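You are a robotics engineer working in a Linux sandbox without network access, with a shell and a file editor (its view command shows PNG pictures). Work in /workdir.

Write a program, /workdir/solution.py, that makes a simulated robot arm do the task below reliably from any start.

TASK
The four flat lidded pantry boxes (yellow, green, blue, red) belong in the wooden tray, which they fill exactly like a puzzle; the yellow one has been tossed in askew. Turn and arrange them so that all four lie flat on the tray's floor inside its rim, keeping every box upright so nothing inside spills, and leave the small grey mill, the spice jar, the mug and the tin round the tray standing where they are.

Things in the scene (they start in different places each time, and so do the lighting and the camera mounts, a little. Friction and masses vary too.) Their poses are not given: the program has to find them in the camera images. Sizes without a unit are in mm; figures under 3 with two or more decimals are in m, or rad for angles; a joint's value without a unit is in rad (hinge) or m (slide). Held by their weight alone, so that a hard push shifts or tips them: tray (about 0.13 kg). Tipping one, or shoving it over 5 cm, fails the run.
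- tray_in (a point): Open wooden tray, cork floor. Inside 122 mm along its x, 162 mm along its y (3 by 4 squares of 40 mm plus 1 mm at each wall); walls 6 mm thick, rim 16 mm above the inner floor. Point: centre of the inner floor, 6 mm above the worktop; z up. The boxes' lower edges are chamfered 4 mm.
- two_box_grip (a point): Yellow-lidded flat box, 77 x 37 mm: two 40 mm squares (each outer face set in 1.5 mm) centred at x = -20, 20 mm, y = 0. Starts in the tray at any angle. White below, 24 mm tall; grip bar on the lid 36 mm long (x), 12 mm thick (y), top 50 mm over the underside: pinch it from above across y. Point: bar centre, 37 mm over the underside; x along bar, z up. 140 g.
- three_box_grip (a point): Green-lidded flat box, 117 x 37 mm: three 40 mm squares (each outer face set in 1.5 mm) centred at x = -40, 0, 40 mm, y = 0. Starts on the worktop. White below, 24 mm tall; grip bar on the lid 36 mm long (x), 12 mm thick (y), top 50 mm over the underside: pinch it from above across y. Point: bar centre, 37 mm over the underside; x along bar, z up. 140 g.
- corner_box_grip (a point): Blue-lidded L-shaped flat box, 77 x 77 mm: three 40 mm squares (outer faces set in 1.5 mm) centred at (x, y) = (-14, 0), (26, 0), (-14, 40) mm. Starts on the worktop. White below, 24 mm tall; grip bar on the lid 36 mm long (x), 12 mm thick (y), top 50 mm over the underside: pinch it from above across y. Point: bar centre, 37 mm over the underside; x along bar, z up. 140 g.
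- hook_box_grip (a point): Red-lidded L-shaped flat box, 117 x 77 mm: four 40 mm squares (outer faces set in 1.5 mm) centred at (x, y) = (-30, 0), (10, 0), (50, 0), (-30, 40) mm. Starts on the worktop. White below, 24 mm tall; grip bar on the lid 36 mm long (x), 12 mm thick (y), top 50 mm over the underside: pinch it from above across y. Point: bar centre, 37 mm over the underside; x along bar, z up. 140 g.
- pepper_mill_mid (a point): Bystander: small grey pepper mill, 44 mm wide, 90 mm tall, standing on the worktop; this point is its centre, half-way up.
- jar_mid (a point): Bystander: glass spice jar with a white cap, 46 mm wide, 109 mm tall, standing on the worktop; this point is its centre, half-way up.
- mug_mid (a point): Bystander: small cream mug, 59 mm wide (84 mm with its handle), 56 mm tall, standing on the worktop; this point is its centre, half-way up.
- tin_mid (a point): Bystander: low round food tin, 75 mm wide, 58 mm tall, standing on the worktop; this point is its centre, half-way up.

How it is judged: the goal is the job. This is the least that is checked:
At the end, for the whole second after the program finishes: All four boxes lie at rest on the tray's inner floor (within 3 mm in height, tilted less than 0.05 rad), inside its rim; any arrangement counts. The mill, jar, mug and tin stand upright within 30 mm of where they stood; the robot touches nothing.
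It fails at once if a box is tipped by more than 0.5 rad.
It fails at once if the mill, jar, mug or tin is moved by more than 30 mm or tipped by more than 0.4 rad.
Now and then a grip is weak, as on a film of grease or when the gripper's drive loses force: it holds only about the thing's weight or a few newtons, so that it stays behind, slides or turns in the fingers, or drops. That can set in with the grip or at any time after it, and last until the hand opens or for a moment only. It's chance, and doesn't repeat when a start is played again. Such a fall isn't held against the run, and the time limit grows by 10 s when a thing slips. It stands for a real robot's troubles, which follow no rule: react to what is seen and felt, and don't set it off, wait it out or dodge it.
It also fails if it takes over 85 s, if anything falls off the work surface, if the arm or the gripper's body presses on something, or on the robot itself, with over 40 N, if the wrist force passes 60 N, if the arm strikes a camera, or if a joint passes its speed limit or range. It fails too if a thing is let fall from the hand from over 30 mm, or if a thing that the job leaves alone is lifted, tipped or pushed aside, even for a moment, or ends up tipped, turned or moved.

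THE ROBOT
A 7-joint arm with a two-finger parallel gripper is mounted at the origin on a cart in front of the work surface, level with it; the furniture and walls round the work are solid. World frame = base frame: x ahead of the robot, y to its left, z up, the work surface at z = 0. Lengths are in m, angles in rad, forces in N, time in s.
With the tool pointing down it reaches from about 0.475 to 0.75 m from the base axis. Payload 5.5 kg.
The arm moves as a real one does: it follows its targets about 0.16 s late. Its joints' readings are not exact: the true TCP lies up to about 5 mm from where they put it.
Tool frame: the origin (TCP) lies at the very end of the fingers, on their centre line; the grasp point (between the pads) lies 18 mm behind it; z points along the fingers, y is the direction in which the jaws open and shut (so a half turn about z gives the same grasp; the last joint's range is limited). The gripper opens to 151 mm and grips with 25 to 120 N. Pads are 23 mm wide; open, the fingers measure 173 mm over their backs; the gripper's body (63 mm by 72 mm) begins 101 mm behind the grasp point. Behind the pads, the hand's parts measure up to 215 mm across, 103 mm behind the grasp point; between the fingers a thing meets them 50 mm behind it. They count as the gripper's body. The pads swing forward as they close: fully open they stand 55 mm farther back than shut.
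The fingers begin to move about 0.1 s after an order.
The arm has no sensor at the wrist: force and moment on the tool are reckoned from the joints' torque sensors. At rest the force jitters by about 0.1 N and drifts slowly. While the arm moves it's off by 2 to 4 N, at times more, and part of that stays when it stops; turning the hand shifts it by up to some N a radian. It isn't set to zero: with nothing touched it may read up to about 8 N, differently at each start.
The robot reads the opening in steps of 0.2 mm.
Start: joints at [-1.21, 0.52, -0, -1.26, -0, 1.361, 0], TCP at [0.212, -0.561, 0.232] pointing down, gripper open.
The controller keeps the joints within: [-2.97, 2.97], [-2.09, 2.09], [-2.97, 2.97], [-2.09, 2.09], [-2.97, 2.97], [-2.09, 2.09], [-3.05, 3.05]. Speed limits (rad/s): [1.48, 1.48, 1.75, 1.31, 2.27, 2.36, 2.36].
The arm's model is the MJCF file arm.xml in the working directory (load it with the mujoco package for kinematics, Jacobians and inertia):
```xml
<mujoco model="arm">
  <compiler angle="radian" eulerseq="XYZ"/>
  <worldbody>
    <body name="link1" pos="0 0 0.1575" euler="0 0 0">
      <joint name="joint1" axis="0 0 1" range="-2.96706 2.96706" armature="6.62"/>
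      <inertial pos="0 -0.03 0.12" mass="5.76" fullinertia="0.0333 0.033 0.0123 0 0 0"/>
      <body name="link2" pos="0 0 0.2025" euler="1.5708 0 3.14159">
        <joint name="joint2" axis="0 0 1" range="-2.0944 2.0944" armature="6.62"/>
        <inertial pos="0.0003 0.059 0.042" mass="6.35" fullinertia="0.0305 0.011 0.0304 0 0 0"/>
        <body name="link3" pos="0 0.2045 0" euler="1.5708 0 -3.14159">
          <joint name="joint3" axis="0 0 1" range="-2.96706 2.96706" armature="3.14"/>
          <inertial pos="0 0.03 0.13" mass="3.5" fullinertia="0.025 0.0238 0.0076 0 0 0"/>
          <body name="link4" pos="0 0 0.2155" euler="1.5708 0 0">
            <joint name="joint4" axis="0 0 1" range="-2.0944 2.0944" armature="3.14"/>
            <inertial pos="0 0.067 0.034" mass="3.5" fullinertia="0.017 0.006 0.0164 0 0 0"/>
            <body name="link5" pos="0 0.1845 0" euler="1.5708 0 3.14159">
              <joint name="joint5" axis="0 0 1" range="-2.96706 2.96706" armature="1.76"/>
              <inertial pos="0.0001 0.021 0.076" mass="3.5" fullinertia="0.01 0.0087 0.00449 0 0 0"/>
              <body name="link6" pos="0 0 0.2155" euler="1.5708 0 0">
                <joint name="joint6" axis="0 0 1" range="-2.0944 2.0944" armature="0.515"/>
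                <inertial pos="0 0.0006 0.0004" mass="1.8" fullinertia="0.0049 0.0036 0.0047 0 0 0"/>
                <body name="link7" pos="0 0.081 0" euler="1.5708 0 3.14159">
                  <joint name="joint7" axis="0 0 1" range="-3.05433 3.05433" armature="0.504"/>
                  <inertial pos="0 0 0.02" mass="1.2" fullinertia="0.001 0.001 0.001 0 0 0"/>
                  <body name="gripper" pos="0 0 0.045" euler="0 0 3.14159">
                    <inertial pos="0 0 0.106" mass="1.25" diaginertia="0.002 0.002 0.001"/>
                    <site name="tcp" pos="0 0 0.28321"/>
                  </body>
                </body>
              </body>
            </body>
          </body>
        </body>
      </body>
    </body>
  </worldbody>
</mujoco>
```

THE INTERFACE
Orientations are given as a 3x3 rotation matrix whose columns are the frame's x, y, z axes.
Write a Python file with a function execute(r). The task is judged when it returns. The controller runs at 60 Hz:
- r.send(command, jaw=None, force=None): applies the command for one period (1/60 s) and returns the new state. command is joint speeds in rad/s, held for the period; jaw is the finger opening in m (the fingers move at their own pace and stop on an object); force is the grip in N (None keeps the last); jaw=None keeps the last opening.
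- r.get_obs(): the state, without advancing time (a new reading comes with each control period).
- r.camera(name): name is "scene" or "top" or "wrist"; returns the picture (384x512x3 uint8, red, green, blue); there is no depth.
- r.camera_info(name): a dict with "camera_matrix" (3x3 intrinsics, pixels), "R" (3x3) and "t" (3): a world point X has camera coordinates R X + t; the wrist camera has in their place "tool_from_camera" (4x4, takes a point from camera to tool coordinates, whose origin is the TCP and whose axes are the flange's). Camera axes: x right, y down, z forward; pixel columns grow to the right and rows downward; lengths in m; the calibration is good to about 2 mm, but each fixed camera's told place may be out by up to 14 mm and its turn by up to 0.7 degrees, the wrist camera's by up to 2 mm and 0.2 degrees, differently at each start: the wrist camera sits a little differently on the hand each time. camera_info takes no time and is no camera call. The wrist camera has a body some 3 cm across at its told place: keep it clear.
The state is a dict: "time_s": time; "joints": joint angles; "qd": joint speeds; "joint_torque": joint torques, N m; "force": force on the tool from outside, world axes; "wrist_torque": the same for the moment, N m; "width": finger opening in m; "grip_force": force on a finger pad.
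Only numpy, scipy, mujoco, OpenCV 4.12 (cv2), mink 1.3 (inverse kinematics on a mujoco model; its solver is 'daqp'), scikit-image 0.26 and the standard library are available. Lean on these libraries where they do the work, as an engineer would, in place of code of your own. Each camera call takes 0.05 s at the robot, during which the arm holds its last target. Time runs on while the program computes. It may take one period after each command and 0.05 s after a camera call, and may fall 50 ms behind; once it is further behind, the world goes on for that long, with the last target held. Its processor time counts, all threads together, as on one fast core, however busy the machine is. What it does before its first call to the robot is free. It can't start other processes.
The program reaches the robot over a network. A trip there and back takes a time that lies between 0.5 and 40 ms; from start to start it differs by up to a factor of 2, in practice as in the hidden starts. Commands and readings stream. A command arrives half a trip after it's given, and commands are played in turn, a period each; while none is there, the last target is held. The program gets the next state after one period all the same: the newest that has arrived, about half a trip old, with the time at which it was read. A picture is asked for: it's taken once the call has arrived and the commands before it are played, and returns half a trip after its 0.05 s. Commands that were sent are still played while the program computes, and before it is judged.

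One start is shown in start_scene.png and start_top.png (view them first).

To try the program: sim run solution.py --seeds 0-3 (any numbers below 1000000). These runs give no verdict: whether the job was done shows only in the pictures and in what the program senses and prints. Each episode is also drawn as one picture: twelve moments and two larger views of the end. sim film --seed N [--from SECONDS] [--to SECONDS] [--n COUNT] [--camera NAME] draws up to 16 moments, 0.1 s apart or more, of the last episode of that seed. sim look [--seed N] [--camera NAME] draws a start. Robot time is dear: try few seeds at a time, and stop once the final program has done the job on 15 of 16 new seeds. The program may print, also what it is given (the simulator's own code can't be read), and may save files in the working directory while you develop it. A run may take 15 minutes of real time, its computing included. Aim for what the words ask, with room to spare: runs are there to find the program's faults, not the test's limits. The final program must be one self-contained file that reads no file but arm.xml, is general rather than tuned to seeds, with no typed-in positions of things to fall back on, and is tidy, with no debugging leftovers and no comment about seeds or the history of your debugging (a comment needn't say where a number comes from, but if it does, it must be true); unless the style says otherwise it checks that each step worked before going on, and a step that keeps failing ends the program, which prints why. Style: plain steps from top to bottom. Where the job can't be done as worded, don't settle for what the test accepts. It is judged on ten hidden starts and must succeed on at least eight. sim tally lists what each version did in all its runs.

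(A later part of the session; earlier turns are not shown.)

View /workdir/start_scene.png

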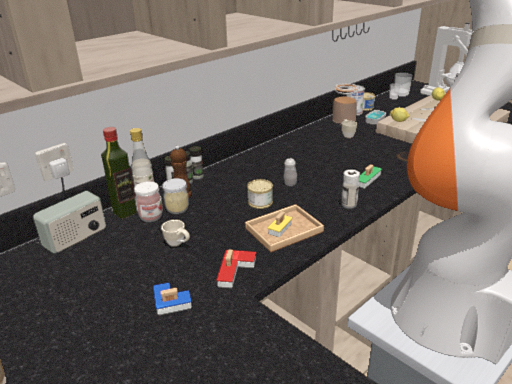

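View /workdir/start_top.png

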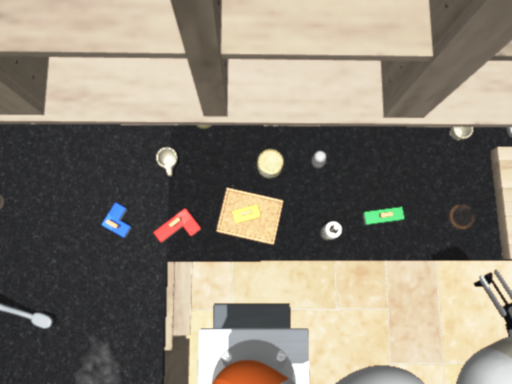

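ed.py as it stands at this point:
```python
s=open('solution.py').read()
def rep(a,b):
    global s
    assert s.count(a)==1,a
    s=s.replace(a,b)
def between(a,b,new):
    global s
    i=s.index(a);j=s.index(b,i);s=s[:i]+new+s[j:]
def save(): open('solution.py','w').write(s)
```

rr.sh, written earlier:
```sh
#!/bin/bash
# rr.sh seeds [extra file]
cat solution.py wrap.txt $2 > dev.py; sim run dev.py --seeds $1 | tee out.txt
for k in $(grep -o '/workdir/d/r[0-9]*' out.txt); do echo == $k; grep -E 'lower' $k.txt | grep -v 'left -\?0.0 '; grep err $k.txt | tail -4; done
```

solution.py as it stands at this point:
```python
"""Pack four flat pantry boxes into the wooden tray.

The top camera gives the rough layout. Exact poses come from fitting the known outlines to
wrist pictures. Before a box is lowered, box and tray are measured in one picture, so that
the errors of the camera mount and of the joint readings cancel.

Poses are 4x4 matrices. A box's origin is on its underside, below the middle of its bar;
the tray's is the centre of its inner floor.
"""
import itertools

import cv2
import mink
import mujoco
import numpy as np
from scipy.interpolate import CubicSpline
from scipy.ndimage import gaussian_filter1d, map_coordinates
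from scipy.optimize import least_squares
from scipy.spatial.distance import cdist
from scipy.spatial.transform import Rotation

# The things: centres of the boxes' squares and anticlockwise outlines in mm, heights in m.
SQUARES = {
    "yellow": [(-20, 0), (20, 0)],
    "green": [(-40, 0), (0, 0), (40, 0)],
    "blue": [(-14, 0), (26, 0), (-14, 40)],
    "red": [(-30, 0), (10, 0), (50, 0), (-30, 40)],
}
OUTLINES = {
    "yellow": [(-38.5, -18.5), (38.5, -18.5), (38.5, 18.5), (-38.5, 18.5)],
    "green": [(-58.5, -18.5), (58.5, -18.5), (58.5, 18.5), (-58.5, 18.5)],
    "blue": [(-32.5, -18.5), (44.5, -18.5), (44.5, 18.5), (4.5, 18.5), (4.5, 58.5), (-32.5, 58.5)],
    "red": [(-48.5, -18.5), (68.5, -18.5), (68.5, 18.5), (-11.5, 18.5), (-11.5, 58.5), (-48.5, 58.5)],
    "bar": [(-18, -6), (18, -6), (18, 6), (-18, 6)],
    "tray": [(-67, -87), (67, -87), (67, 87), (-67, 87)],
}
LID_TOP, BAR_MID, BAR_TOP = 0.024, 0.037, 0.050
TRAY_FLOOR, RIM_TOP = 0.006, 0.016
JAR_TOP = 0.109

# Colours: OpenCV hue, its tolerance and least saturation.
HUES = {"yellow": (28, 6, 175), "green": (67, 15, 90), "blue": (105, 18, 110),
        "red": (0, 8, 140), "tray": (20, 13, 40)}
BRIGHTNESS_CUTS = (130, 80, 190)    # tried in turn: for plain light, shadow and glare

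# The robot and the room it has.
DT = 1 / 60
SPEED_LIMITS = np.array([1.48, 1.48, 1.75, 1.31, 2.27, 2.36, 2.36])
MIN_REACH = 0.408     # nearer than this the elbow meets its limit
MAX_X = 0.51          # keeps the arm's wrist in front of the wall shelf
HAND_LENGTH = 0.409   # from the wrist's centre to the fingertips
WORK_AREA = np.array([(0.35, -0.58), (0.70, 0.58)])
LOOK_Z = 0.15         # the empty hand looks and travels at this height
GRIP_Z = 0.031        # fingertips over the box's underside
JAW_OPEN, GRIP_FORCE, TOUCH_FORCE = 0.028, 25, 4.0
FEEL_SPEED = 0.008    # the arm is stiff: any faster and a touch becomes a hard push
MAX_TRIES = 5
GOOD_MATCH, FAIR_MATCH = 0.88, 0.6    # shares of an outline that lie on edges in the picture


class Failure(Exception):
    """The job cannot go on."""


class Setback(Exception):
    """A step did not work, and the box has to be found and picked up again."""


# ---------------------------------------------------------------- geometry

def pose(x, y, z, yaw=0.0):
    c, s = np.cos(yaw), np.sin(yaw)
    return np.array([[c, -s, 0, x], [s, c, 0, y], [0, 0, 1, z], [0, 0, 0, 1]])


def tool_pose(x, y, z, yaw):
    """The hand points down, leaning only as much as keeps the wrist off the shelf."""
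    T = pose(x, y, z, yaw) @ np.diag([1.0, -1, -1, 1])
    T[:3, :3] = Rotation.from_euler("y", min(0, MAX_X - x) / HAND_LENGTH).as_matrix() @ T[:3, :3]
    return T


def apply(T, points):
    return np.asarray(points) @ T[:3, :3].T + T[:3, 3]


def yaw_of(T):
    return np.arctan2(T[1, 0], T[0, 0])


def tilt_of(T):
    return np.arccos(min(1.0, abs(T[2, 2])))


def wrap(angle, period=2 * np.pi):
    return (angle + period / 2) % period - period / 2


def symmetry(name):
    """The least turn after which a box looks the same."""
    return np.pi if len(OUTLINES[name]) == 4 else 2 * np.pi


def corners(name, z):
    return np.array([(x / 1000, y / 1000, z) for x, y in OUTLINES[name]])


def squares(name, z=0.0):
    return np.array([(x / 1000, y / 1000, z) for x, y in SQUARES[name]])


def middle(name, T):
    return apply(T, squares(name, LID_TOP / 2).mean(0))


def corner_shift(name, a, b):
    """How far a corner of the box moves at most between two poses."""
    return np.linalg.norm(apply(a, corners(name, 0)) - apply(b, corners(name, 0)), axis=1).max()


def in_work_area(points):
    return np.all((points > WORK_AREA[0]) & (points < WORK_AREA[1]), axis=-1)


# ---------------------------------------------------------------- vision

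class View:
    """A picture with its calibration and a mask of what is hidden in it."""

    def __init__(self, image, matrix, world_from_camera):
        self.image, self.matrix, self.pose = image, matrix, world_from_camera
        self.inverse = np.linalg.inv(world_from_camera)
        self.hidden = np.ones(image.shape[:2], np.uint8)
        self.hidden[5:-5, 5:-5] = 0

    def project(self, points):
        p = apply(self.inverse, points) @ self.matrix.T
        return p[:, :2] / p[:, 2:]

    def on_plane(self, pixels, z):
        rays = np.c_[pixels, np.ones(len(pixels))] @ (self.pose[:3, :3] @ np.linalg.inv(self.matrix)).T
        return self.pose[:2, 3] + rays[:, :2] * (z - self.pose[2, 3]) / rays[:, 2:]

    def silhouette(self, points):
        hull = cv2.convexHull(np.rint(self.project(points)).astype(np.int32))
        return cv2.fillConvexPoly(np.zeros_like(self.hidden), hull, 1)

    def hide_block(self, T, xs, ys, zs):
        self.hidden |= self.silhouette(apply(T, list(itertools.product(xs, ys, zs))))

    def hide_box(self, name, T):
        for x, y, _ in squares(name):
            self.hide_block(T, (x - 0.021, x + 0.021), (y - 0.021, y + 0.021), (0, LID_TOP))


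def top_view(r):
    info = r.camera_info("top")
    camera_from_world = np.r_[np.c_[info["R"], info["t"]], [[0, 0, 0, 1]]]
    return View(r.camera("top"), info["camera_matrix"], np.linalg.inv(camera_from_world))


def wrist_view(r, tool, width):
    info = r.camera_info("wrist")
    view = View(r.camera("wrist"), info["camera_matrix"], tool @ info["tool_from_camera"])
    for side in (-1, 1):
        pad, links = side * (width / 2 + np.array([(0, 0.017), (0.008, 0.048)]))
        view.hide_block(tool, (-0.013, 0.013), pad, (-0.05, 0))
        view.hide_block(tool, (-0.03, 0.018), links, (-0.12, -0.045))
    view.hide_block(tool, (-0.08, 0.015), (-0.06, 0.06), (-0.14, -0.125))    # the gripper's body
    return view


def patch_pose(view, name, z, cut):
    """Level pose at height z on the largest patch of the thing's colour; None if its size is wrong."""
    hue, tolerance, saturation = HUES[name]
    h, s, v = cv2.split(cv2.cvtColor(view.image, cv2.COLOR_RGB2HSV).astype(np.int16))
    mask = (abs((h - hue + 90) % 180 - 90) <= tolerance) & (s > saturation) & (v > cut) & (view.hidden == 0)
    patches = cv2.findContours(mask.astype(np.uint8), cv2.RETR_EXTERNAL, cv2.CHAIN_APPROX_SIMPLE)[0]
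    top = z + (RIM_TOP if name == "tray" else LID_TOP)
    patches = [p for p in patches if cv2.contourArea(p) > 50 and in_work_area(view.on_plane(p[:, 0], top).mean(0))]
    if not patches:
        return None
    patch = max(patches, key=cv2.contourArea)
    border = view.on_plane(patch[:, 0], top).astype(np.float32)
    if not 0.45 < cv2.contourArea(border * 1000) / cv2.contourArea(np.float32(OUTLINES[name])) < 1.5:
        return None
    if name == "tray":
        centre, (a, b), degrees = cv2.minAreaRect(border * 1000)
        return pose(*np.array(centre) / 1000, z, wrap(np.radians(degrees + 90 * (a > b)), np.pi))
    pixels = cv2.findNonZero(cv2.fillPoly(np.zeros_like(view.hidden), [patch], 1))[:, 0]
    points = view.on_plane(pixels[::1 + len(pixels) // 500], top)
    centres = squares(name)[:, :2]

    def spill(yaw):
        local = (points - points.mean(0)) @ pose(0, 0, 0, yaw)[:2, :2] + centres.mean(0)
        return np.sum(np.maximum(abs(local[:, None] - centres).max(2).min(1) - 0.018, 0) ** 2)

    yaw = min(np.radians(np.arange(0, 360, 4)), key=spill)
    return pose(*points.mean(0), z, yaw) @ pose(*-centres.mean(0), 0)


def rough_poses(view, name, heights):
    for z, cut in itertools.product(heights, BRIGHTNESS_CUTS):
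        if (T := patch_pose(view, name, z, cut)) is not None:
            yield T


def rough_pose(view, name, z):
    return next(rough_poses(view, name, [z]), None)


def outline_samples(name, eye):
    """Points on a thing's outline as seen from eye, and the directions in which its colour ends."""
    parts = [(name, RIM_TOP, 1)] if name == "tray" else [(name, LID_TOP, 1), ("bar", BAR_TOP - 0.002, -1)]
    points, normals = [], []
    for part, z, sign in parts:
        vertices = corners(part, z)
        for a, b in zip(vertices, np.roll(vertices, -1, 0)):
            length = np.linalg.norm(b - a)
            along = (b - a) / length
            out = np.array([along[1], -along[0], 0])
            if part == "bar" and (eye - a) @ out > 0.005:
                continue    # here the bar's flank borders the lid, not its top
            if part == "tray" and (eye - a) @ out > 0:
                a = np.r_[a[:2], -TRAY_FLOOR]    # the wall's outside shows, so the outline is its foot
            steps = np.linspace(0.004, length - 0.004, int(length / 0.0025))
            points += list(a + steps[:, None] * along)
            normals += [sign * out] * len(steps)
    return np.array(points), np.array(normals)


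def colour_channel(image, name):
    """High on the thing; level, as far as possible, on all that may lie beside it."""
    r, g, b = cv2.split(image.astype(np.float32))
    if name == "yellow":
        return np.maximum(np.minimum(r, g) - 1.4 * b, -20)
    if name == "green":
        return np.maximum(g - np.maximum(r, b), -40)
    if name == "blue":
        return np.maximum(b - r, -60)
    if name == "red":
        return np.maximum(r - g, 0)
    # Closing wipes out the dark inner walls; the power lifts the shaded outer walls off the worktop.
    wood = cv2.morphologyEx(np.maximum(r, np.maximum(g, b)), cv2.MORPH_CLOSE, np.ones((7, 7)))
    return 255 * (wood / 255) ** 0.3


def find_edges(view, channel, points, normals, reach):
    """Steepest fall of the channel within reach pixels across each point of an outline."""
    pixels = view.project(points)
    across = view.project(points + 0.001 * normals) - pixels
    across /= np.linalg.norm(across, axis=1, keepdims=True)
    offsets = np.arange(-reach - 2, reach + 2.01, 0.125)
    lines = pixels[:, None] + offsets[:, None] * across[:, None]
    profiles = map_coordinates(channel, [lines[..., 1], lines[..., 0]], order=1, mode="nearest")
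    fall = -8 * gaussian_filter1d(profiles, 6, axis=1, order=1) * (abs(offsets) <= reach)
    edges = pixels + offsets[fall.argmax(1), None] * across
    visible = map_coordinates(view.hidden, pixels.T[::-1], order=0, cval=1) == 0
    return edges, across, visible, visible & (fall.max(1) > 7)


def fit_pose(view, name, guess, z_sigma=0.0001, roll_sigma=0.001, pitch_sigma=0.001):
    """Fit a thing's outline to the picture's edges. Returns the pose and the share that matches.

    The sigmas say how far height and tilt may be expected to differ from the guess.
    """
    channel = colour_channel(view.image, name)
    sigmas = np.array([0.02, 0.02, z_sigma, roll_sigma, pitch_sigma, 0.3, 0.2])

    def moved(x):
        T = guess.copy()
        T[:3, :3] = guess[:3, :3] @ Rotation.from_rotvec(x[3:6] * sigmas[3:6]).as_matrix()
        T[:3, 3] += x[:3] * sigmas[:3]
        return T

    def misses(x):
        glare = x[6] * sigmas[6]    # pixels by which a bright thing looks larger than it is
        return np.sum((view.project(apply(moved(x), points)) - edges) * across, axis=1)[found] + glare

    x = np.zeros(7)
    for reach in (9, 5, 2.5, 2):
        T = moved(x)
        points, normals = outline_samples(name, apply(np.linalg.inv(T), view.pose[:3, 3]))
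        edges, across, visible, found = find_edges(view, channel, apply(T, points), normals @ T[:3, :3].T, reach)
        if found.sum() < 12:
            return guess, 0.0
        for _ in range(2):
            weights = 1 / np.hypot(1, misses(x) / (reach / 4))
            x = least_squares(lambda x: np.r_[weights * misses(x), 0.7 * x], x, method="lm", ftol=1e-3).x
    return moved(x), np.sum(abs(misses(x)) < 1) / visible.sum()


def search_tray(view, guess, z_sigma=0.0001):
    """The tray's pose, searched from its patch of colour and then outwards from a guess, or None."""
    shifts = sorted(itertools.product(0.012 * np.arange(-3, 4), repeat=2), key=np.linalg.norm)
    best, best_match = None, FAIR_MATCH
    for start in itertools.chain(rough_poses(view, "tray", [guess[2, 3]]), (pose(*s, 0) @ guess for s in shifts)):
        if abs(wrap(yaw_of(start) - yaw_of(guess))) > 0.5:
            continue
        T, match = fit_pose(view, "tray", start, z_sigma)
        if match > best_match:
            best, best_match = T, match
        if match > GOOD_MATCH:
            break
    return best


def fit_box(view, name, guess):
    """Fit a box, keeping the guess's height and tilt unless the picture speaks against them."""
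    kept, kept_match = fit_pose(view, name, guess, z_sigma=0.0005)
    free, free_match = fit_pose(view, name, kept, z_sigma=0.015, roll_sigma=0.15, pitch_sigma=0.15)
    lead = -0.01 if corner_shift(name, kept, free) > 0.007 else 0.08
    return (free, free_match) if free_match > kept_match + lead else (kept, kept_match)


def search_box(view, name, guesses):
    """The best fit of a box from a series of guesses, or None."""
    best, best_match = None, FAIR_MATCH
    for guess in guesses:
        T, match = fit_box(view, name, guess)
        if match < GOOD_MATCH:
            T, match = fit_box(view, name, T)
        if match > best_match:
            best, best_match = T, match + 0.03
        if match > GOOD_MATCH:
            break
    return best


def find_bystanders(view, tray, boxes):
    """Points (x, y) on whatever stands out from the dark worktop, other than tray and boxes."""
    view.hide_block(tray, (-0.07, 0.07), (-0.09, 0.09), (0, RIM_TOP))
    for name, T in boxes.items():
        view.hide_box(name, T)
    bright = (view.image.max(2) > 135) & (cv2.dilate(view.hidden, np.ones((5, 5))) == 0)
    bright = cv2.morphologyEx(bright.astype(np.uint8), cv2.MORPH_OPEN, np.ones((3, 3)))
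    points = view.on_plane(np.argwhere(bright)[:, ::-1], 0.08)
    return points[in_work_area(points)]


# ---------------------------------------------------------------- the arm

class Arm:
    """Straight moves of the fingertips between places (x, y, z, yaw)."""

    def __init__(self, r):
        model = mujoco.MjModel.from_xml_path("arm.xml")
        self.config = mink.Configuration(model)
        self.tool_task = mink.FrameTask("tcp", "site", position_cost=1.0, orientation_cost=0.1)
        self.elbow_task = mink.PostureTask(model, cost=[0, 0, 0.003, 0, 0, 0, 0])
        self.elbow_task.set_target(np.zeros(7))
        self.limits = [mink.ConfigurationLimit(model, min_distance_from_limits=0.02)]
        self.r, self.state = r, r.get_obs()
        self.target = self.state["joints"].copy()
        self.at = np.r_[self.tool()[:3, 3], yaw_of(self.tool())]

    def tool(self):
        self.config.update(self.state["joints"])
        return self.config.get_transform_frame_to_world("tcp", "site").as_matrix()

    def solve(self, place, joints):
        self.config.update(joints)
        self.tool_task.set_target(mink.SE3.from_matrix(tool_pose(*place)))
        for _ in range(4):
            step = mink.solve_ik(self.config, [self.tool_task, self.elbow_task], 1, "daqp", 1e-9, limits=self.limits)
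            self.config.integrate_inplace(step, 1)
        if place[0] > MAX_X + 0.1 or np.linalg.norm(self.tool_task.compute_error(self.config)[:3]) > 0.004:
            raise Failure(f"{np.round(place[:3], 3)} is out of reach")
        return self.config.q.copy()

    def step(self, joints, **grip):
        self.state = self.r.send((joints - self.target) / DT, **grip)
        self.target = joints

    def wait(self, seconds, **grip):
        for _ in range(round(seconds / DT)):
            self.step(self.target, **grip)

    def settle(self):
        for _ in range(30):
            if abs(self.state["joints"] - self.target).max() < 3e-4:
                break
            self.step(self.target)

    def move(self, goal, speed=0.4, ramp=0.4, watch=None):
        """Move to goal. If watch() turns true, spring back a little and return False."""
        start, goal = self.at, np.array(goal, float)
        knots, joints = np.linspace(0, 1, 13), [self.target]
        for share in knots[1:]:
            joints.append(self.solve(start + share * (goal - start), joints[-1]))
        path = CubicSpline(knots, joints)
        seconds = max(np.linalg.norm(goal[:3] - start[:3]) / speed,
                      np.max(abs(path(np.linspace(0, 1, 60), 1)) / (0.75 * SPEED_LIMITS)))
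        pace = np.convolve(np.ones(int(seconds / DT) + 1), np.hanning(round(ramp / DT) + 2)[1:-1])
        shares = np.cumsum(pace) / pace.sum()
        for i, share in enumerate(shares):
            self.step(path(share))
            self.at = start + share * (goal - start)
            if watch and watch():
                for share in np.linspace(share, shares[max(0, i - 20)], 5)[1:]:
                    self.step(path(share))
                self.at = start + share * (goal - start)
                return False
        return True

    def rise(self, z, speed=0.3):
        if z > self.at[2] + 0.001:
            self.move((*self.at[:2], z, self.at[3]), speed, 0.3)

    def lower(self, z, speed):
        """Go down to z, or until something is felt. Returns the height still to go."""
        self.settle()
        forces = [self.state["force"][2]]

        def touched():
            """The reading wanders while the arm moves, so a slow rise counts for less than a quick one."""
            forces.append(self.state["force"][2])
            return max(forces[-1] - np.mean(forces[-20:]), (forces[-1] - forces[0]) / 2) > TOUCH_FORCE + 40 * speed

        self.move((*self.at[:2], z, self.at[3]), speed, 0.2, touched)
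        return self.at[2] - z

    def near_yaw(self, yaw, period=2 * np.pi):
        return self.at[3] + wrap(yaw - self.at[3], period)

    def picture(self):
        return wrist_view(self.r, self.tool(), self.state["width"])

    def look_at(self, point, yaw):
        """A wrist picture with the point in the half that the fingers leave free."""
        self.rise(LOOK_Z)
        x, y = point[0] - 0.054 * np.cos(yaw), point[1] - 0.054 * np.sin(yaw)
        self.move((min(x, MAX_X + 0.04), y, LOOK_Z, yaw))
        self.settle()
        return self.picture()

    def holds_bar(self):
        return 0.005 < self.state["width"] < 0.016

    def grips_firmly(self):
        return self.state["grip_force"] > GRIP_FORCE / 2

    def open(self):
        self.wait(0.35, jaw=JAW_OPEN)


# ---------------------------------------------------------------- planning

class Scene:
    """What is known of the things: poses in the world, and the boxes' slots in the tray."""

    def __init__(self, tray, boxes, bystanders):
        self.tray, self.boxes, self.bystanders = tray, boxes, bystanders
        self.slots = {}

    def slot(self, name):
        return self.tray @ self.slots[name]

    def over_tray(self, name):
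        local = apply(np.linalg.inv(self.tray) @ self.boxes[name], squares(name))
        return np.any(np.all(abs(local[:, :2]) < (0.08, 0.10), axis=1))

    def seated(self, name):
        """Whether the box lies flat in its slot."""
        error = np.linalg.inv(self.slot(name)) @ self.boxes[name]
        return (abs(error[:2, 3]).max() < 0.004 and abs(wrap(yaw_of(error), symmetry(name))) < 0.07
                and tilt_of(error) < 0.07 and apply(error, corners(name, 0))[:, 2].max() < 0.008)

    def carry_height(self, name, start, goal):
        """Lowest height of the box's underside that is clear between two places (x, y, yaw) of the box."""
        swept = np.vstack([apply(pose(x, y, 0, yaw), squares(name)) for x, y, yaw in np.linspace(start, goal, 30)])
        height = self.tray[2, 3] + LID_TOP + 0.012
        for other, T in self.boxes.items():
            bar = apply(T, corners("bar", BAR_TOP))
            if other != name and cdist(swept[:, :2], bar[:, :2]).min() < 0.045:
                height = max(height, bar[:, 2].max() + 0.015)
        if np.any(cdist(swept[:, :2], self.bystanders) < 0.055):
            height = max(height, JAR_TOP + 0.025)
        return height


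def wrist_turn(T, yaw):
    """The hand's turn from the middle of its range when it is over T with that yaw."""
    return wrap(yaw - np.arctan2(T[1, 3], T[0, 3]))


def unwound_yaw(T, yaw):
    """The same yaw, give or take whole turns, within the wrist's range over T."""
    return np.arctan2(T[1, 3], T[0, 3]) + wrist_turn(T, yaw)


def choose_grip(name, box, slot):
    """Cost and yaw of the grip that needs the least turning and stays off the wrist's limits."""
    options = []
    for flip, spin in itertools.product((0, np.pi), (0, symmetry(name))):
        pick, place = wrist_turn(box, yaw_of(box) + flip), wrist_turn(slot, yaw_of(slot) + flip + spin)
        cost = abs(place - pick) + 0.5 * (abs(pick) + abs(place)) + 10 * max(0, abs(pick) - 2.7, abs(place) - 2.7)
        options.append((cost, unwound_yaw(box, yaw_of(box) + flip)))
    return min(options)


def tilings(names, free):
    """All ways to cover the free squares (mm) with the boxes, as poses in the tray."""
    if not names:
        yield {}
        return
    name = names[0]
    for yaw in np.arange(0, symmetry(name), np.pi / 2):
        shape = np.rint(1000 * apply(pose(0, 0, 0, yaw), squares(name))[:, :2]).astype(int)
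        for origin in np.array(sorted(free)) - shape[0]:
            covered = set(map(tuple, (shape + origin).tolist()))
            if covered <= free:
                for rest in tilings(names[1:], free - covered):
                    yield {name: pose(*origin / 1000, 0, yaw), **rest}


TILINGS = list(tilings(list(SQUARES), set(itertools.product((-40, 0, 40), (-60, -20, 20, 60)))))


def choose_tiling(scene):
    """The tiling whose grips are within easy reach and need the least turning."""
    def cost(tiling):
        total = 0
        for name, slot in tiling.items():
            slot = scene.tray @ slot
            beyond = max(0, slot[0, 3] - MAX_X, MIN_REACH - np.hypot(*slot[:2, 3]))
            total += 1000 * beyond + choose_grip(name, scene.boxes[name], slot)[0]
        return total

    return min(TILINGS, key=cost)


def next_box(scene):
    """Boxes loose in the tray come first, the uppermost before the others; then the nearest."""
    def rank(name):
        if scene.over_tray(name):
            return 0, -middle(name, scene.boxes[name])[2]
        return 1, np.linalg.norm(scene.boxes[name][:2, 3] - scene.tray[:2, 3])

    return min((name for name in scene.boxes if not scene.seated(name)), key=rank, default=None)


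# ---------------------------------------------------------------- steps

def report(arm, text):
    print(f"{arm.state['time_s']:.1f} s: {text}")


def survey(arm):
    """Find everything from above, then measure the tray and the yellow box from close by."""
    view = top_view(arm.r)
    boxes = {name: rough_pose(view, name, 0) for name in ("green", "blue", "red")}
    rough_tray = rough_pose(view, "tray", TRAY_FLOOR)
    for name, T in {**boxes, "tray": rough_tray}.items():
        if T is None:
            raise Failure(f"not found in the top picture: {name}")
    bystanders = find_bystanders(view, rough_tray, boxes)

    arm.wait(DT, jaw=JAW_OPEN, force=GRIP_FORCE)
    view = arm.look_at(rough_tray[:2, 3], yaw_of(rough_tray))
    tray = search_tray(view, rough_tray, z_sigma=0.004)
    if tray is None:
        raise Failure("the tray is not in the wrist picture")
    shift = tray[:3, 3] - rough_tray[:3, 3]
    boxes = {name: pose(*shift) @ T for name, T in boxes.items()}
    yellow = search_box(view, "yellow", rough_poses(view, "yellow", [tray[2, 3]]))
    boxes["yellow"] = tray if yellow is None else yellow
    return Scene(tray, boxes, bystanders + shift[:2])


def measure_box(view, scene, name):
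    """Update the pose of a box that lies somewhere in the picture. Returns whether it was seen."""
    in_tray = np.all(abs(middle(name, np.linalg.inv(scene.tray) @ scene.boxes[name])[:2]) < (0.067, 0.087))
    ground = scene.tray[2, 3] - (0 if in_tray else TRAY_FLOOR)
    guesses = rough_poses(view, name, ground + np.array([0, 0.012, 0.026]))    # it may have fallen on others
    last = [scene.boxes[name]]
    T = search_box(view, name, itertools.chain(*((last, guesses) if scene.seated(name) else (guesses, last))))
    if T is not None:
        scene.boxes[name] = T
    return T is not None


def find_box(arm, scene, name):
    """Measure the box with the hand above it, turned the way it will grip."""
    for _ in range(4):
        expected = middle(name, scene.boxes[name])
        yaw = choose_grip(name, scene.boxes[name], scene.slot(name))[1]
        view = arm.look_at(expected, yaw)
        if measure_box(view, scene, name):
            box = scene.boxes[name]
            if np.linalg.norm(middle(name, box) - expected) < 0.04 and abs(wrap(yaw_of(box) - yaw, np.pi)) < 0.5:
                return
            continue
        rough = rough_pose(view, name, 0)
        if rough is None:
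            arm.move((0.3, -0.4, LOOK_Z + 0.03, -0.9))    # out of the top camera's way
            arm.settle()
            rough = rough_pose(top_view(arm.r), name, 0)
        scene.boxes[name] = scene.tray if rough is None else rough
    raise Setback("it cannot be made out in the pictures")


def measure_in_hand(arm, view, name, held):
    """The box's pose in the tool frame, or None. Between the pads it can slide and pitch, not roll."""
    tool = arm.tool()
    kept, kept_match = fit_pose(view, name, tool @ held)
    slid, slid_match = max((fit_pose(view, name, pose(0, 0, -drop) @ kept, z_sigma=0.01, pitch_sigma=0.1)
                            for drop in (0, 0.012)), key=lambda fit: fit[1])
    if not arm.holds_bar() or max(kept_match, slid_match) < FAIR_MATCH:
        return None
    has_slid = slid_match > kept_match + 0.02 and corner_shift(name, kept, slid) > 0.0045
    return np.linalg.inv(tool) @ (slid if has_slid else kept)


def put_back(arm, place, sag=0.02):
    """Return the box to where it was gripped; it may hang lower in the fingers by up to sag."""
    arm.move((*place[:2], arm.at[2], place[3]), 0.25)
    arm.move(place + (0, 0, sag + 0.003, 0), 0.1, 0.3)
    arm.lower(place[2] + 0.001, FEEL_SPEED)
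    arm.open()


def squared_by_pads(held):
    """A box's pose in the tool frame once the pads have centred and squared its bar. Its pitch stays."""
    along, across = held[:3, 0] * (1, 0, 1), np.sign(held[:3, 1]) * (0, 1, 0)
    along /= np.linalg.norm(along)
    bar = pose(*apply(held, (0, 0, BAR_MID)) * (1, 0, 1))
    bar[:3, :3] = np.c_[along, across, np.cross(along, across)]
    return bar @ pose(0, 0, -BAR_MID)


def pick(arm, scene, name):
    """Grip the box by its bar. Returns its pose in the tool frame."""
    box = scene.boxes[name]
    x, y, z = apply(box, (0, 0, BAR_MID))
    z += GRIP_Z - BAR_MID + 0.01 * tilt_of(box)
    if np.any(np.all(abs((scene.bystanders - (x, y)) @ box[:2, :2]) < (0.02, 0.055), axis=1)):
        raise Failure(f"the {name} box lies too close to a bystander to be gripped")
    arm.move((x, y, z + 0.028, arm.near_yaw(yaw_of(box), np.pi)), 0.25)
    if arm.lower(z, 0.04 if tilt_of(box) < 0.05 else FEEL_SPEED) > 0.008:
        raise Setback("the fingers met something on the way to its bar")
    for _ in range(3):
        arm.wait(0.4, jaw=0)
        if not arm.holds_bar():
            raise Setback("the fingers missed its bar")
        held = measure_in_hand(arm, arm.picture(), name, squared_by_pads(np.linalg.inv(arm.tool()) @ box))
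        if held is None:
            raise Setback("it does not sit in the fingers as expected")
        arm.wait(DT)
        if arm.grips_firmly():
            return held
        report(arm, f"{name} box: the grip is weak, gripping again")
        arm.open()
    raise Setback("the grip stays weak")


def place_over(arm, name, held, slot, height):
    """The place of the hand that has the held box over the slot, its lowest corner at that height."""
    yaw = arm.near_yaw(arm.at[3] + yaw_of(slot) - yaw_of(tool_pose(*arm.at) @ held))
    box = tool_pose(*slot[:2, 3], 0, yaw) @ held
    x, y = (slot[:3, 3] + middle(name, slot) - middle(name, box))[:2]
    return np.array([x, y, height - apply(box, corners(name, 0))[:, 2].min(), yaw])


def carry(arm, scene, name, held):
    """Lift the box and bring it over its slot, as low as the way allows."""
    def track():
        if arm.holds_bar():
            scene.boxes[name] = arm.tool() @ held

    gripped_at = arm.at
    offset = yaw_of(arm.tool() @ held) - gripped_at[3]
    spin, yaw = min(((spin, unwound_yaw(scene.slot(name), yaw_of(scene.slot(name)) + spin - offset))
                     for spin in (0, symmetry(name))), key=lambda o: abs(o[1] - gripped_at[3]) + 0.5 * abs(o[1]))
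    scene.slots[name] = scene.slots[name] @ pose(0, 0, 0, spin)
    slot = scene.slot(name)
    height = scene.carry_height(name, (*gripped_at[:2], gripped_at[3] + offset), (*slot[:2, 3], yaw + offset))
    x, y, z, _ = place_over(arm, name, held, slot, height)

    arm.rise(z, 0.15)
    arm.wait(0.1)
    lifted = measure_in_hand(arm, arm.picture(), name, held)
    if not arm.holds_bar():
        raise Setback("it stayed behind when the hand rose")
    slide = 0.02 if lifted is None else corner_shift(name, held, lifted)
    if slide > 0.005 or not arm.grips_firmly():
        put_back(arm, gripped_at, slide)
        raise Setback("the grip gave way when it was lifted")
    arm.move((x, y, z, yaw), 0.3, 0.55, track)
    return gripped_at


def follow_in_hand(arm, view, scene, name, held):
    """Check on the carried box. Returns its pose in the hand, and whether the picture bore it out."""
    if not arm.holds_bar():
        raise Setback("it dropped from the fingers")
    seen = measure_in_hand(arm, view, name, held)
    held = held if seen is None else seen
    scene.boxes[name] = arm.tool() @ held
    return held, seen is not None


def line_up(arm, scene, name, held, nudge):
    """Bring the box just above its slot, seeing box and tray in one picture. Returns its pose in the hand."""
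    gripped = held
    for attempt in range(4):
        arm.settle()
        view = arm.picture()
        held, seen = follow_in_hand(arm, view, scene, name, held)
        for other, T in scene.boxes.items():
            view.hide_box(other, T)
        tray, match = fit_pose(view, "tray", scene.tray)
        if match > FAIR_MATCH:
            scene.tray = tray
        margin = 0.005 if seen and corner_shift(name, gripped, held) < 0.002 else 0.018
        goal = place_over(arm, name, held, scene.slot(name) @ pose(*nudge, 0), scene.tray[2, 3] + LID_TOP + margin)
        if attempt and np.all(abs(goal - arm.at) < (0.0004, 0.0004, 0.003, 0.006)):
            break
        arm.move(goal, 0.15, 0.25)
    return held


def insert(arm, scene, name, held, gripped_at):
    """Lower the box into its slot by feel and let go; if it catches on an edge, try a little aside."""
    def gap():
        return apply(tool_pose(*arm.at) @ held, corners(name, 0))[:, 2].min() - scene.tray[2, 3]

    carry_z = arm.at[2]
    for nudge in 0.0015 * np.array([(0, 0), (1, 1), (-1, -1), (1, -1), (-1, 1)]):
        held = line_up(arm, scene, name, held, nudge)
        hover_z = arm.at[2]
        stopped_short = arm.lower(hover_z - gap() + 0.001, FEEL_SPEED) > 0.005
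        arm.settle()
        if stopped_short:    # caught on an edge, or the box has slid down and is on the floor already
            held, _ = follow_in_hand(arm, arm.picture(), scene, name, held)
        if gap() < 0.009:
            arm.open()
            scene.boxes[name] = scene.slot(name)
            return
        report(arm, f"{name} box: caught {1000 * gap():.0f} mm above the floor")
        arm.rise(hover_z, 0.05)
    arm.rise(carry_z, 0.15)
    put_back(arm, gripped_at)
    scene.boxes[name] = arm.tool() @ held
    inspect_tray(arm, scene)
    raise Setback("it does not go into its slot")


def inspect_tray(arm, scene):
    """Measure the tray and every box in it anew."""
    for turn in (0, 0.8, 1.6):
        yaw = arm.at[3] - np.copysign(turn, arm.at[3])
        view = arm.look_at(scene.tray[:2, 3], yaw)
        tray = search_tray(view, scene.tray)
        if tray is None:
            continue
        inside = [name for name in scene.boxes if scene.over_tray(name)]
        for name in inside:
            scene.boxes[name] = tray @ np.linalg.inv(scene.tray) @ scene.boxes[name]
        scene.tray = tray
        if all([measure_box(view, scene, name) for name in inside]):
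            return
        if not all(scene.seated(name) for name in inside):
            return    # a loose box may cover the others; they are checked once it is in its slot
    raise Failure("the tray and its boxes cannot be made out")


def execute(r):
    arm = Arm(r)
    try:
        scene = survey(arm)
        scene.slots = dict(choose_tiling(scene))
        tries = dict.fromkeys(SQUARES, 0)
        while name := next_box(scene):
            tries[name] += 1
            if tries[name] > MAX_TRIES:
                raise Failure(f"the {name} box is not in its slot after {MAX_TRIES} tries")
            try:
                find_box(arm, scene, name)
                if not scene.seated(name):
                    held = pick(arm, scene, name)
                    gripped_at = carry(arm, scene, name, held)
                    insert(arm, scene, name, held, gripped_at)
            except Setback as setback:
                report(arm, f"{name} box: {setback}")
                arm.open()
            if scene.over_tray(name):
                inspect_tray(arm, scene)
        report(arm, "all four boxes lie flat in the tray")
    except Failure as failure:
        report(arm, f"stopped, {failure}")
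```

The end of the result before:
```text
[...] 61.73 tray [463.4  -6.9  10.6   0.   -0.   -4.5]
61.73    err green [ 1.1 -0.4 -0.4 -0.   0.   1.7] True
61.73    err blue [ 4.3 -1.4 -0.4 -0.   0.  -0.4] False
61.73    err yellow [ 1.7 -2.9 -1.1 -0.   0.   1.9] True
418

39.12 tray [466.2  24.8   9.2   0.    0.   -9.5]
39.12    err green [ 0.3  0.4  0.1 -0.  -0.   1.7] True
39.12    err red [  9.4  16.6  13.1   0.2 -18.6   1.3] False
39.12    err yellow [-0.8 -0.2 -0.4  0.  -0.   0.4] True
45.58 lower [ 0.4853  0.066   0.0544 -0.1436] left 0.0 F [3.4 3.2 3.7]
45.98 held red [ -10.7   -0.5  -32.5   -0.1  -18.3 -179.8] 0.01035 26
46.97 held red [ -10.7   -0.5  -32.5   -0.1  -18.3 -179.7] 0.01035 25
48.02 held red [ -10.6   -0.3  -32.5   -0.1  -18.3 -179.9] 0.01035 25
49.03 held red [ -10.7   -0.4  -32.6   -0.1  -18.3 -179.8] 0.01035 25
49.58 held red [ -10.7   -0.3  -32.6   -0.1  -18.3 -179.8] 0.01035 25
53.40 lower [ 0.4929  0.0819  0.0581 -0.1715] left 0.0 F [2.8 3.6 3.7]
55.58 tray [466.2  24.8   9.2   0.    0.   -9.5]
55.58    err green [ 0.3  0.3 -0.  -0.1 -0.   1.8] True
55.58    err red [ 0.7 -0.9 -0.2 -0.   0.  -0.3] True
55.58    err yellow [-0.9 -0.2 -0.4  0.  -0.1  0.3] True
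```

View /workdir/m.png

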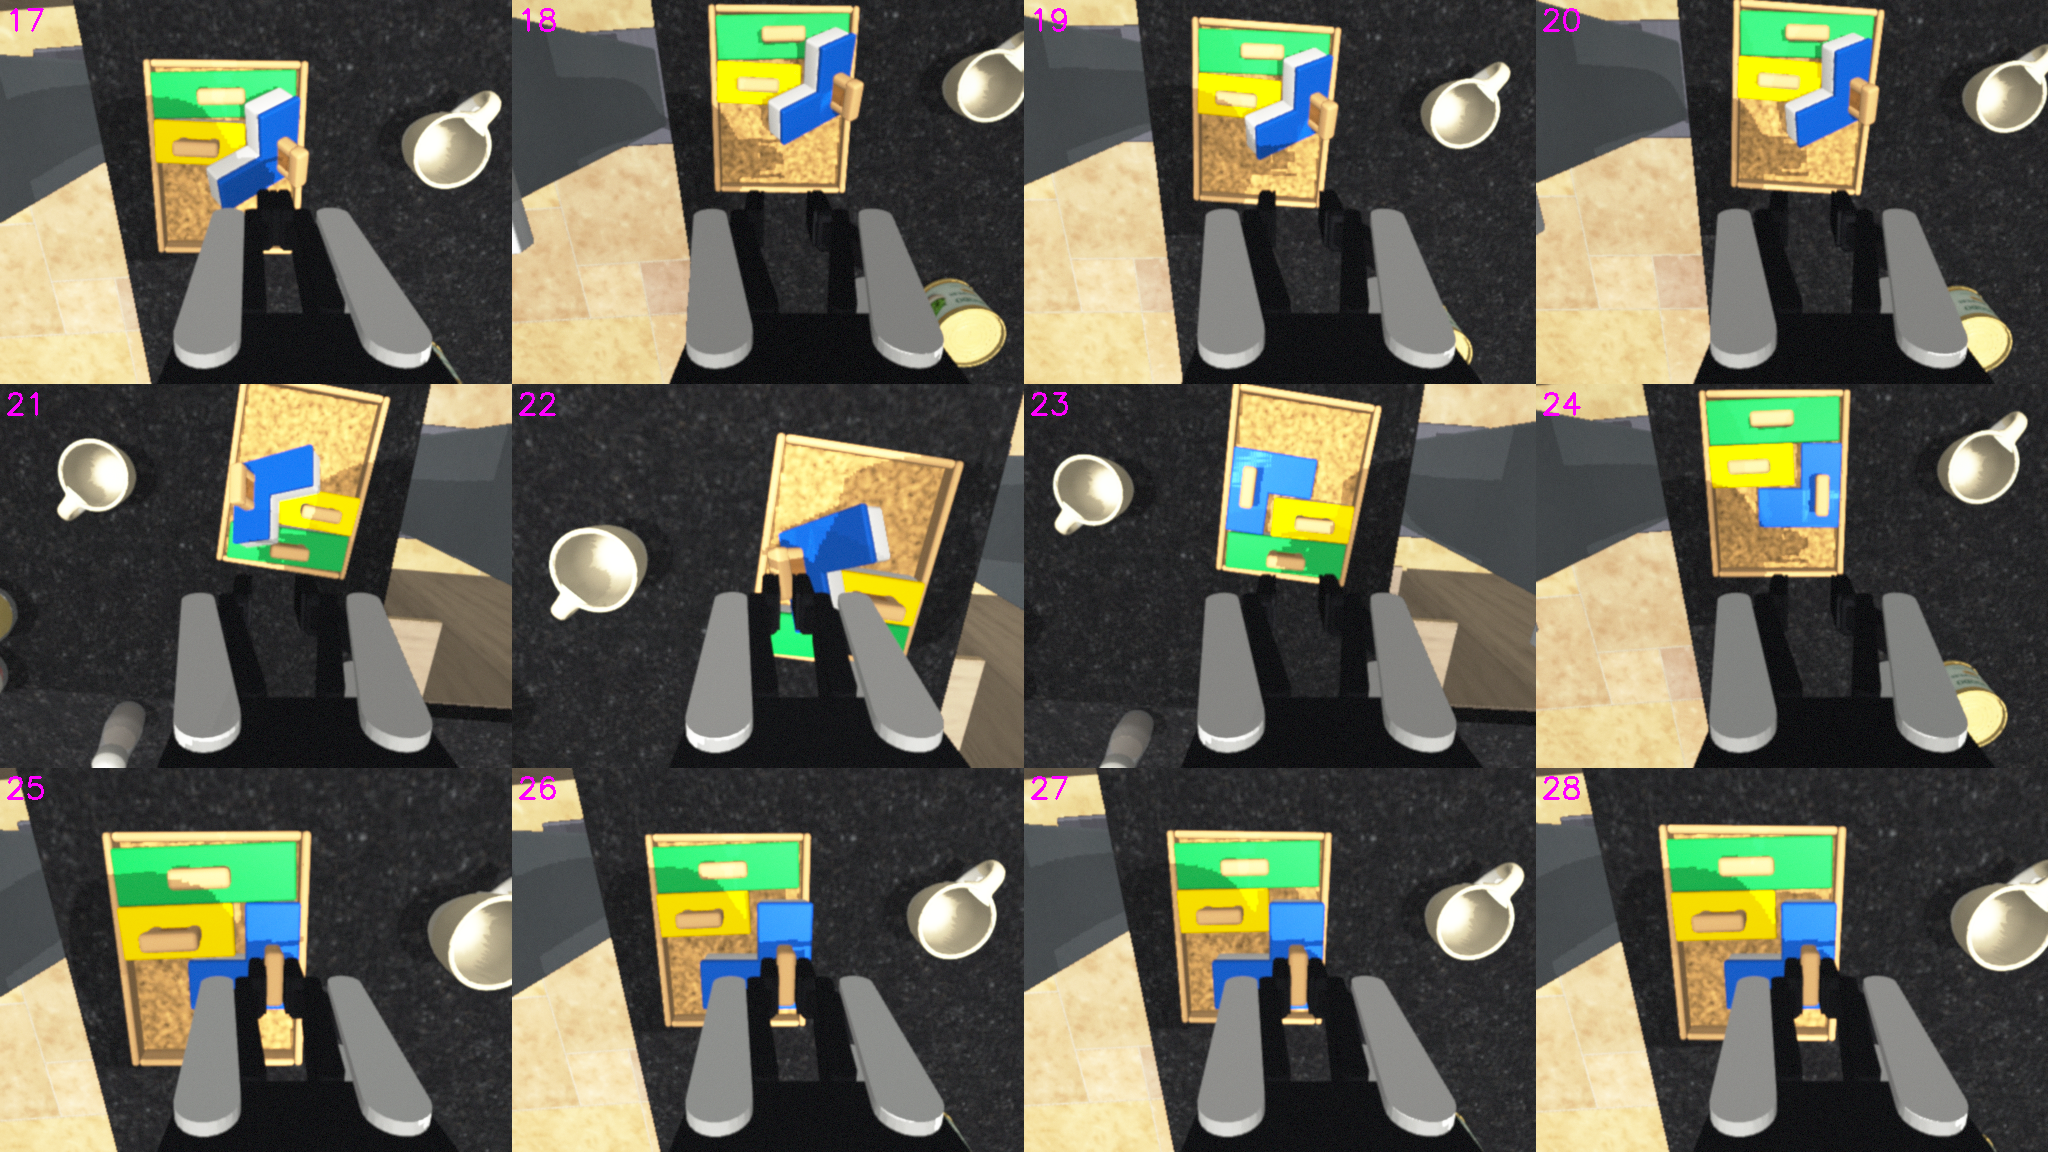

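```bash
cd /workdir; python3 - <<'E'
from ed import *
rep('''            T, match = fit_box(view, name, T)
''','''            T, match = fit_box(view, name, T)
        if best is not None and match > 0.7 and np.linalg.norm(T[:3, 3] - best[:3, 3]) < 0.003:
            return T    # partly covered, but two searches agree
''')
rep('''        self.at = np.r_[self.tool()''','''        self.home = self.at = np.r_[self.tool()''')
rep("arm.move((0.3, -0.4, LOOK_Z + 0.03, -0.9))","arm.move(arm.home)")
rep('''    def seated(self, name):''','''    def move_tray(self, tray):
        """Take over a new measurement of the tray; the boxes in it go along."""
        for name in filter(self.over_tray, self.boxes):
            self.boxes[name] = tray @ np.linalg.inv(self.tray) @ self.boxes[name]
        self.tray = tray

    def seated(self, name):''')
rep("            scene.tray = tray\n        margin","            scene.move_tray(tray)\n        margin")
rep('''        inside = [name for name in scene.boxes if scene.over_tray(name)]
        for name in inside:
            scene.boxes[name] = tray @ np.linalg.inv(scene.tray) @ scene.boxes[name]
        scene.tray = tray
''','''        scene.move_tray(tray)
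        inside = [name for name in scene.boxes if scene.over_tray(name)]
''')
rep('''        view = arm.look_at(expected, yaw)
''','''        view = arm.look_at(expected, yaw)
        if scene.over_tray(name) and (tray := search_tray(view, scene.tray)) is not None:
            scene.move_tray(tray)
''')
rep('''        T, match = fit_pose(view, "tray", start, z_sigma)
''','''        T, match = fit_pose(view, "tray", start, z_sigma)
        if best is not None and match > 0.75 and np.linalg.norm(T[:3, 3] - best[:3, 3]) < 0.001:
            return T    # partly covered, but two searches agree
''')
rep("def choose_grip(name, box, slot):","def choose_grip(name, box, slot, hand_yaw=0.0):")
rep('''        options.append((cost, unwound_yaw(box, yaw_of(box) + flip)))''','''        yaw = unwound_yaw(box, yaw_of(box) + flip)
        options.append((cost + 0.3 * abs(yaw - hand_yaw), yaw))''')
rep("scene.slot(name))[1]","scene.slot(name), arm.at[3])[1]")
between("def pick(","def place_over",'''def pick(arm, scene, name):
    """Grip the box by its bar. Returns its pose in the tool frame and the place of the grip."""
    box = scene.boxes[name]
    tilted = tilt_of(box) > 0.07
    x, y, z = apply(box, (0, 0, BAR_MID + 0.003))
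    z += GRIP_Z - BAR_MID - 0.003 + 0.006 * tilt_of(box)
    if np.any(np.all(abs((scene.bystanders - (x, y)) @ box[:2, :2]) < (0.02, 0.055), axis=1)):
        raise Failure(f"the {name} box lies too close to a bystander to be gripped")
    arm.wait(DT, jaw=JAW_OPEN + 0.02 * abs(box[2, 1]))
    arm.move((x, y, z + 0.028, arm.near_yaw(yaw_of(box), np.pi)), 0.25)
    if arm.lower(z, FEEL_SPEED if tilted else 0.04) > 0.012:
        raise Setback("the fingers met something on the way to its bar")
    gripped_at = arm.at
    for _ in range(3):
        arm.wait(0.6 if tilted else 0.4, jaw=0)
        expected = squared_by_pads(np.linalg.inv(arm.tool()) @ box)
        if tilted:    # a box that leans on something can only square up once it is free
            arm.rise(gripped_at[2] + 0.02, 0.04)
            arm.settle()
        held = measure_in_hand(arm, arm.picture(), name, expected)
        arm.wait(DT)
        if held is not None and arm.grips_firmly():
            return held, gripped_at
        if tilted:
            arm.lower(gripped_at[2], FEEL_SPEED)
        if held is None or tilted:
            raise Setback("it does not sit properly in the fingers")
        report(arm, f"{name} box: the grip is weak, gripping again")
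        arm.open()
    raise Setback("the grip stays weak")


''')
rep('''    x, y, z = apply(box, (0, 0, BAR_MID + 0.003))
    z += GRIP_Z - BAR_MID - 0.003 + 0.006 * tilt_of(box)
''','''    pinch = (GRIP_Z + BAR_TOP) / 2
    x, y, z = apply(box, (0, 0, pinch)) + (0, 0, GRIP_Z - pinch + 0.008 * tilt_of(box))
''')
rep("    gripped_at = arm.at\n    offset","    offset")
rep("def carry(arm, scene, name, held):","def carry(arm, scene, name, held, gripped_at):")
rep("0.55, track)\n    return gripped_at\n","0.55, track)\n")
rep('''held = pick(arm, scene, name)
                    gripped_at = carry(arm, scene, name, held)''','''held, gripped_at = pick(arm, scene, name)
                    carry(arm, scene, name, held, gripped_at)''')
rep("    arm.move((x, y, z, yaw), 0.3","    arm.move((x, y, arm.at[2], yaw), 0.3")
save()
E
sed -i 's/name,held)/name,held,ga)/g' inj.txt; ./rr.sh 6 inj.txt; sed -i 's/_WHICH=(2,)/_WHICH=(3,)/' inj.txt; ./rr.sh 9-11 inj.txt
```

```text
seed 6: ran (85.33 s, 3.51 s of it while the program computed)
  peaks (forces smoothed over 0.04 s; joint_speed as a share of its limit): {'wrist_N': 32.28, 'joint_speed': 0.73}
  printed:
    inject blue 0.062 35.7
    36.5 s: blue box: it dropped from the fingers
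    49.8 s: blue box: it does not sit properly in the fingers
    61.5 s: blue box: it does not sit properly in the fingers
    74.9 s: blue box: the grip gave way when it was lifted
    84.0 s: stopped, dev cap
    /workdir/d/r21336
seed 6 drawn, picture: /workdir/pics/film_21_6.png
1 run
== /workdir/d/r21336
46.06 lower [0.5199 0.0004 0.0615 1.7142] left 4.7 F [2.8 2.9 9.3]
49.84 lower [0.5199 0.0004 0.0697 1.7142] left 8.1 F [ 2.7  3.1 10.9]
61.45 lower [ 0.5192 -0.009   0.0693  1.4682] left 13.5 F [3.2 2.3 8.6]
74.57 lower [ 0.5237 -0.013   0.0643  1.3973] left 8.8 F [ 8.7 11.4 37.1]
63.35    err yellow [-2.3  5.  -0.2  0.  -0.   0.3] False
76.85    err green [ -2.3   2.2  -0.7  -0.    0.  180. ] True
76.85    err blue [ 2.5 -1.6 -0.5 -0.  -0.   0.5] True
76.85    err yellow [-2.3  5.4 -0.2  0.  -0.  -0. ] False
seed 9: ran (85.33 s, 2.98 s of it while the program computed)
  peaks (forces smoothed over 0.04 s; joint_speed as a share of its limit): {'wrist_N': 17.41, 'joint_speed': 0.69}
  printed:
    inject blue 0.06 52.9
    53.7 s: blue box: it dropped from the fingers
    65.1 s: blue box: it does not sit properly in the fingers
    84.0 s: stopped, dev cap
    /workdir/d/r20723
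seed 10: ran (85.34 s, 1.75 s of it while the program computed)
  peaks (forces smoothed over 0.04 s; joint_speed as a share of its limit): {'wrist_N': 15.25, 'joint_speed': 0.74}
  printed:
    36.2 s: red box: the grip is weak, gripping again
    inject green 0.052 56.0
    56.8 s: green box: it dropped from the fingers
    79.2 s: green box: it cannot be made out in the pictures
    84.0 s: stopped, dev cap
    /workdir/d/r4076
seed 11: ran (74.39 s, 1.43 s of it while the program computed)
  peaks (forces smoothed over 0.04 s; joint_speed as a share of its limit): {'wrist_N': 19.55, 'joint_speed': 0.74}
  printed:
    21.9 s: blue box: it stayed behind when the hand rose
    inject green 0.049 57.1
    57.9 s: green box: it dropped from the fingers
    72.9 s: all four boxes lie flat in the tray
    /workdir/d/r1367
seed 9 drawn, picture: /workdir/pics/film_24_9.png
seed 10 drawn, picture: /workdir/pics/film_24_10.png
seed 11 drawn, picture: /workdir/pics/film_24_11.png
3 run
== /workdir/d/r20723
62.24 lower [0.5317 0.0406 0.0572 1.542 ] left 6.9 F [3.2 3.  9.8]
65.07 lower [0.5317 0.0406 0.0732 1.542 ] left 16.0 F [ 3.5  1.5 10.8]
67.07    err green [-0.7  0.1  0.2  0.  -0.  -0.1] True
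67.07    err blue [ 16.4 -12.9  20.8   8.    2.2 -11.7] False
67.07    err red [-0.4  0.4 -0.1 -0.  -0.  -0.1] True
67.07    err yellow [   2.8   -2.3   -0.4    0.     0.  -179.9] True
== /workdir/d/r4076
82.38    err green [   0.  -60.    0.    0.    0. -180.] False
82.38    err blue [-0.9  0.3 -1.2  0.   0.   0. ] True
82.38    err red [-0.1 -0.2 -0.4  0.   0.   0.3] True
82.38    err yellow [-0.8  0.1 -0.4  0.  -0.   0.1] True
== /workdir/d/r1367
72.86    err green [-0.7 -0.3 -0.3 -0.  -0.   0. ] True
72.86    err blue [ 0.4  0.7 -0.6 -0.   0.   0. ] True
72.86    err red [ 0.1 -0.2 -1.1  0.  -0.   0.1] True
72.86    err yellow [-0.   0.4 -0.6  0.1  0.   0.1] True
```

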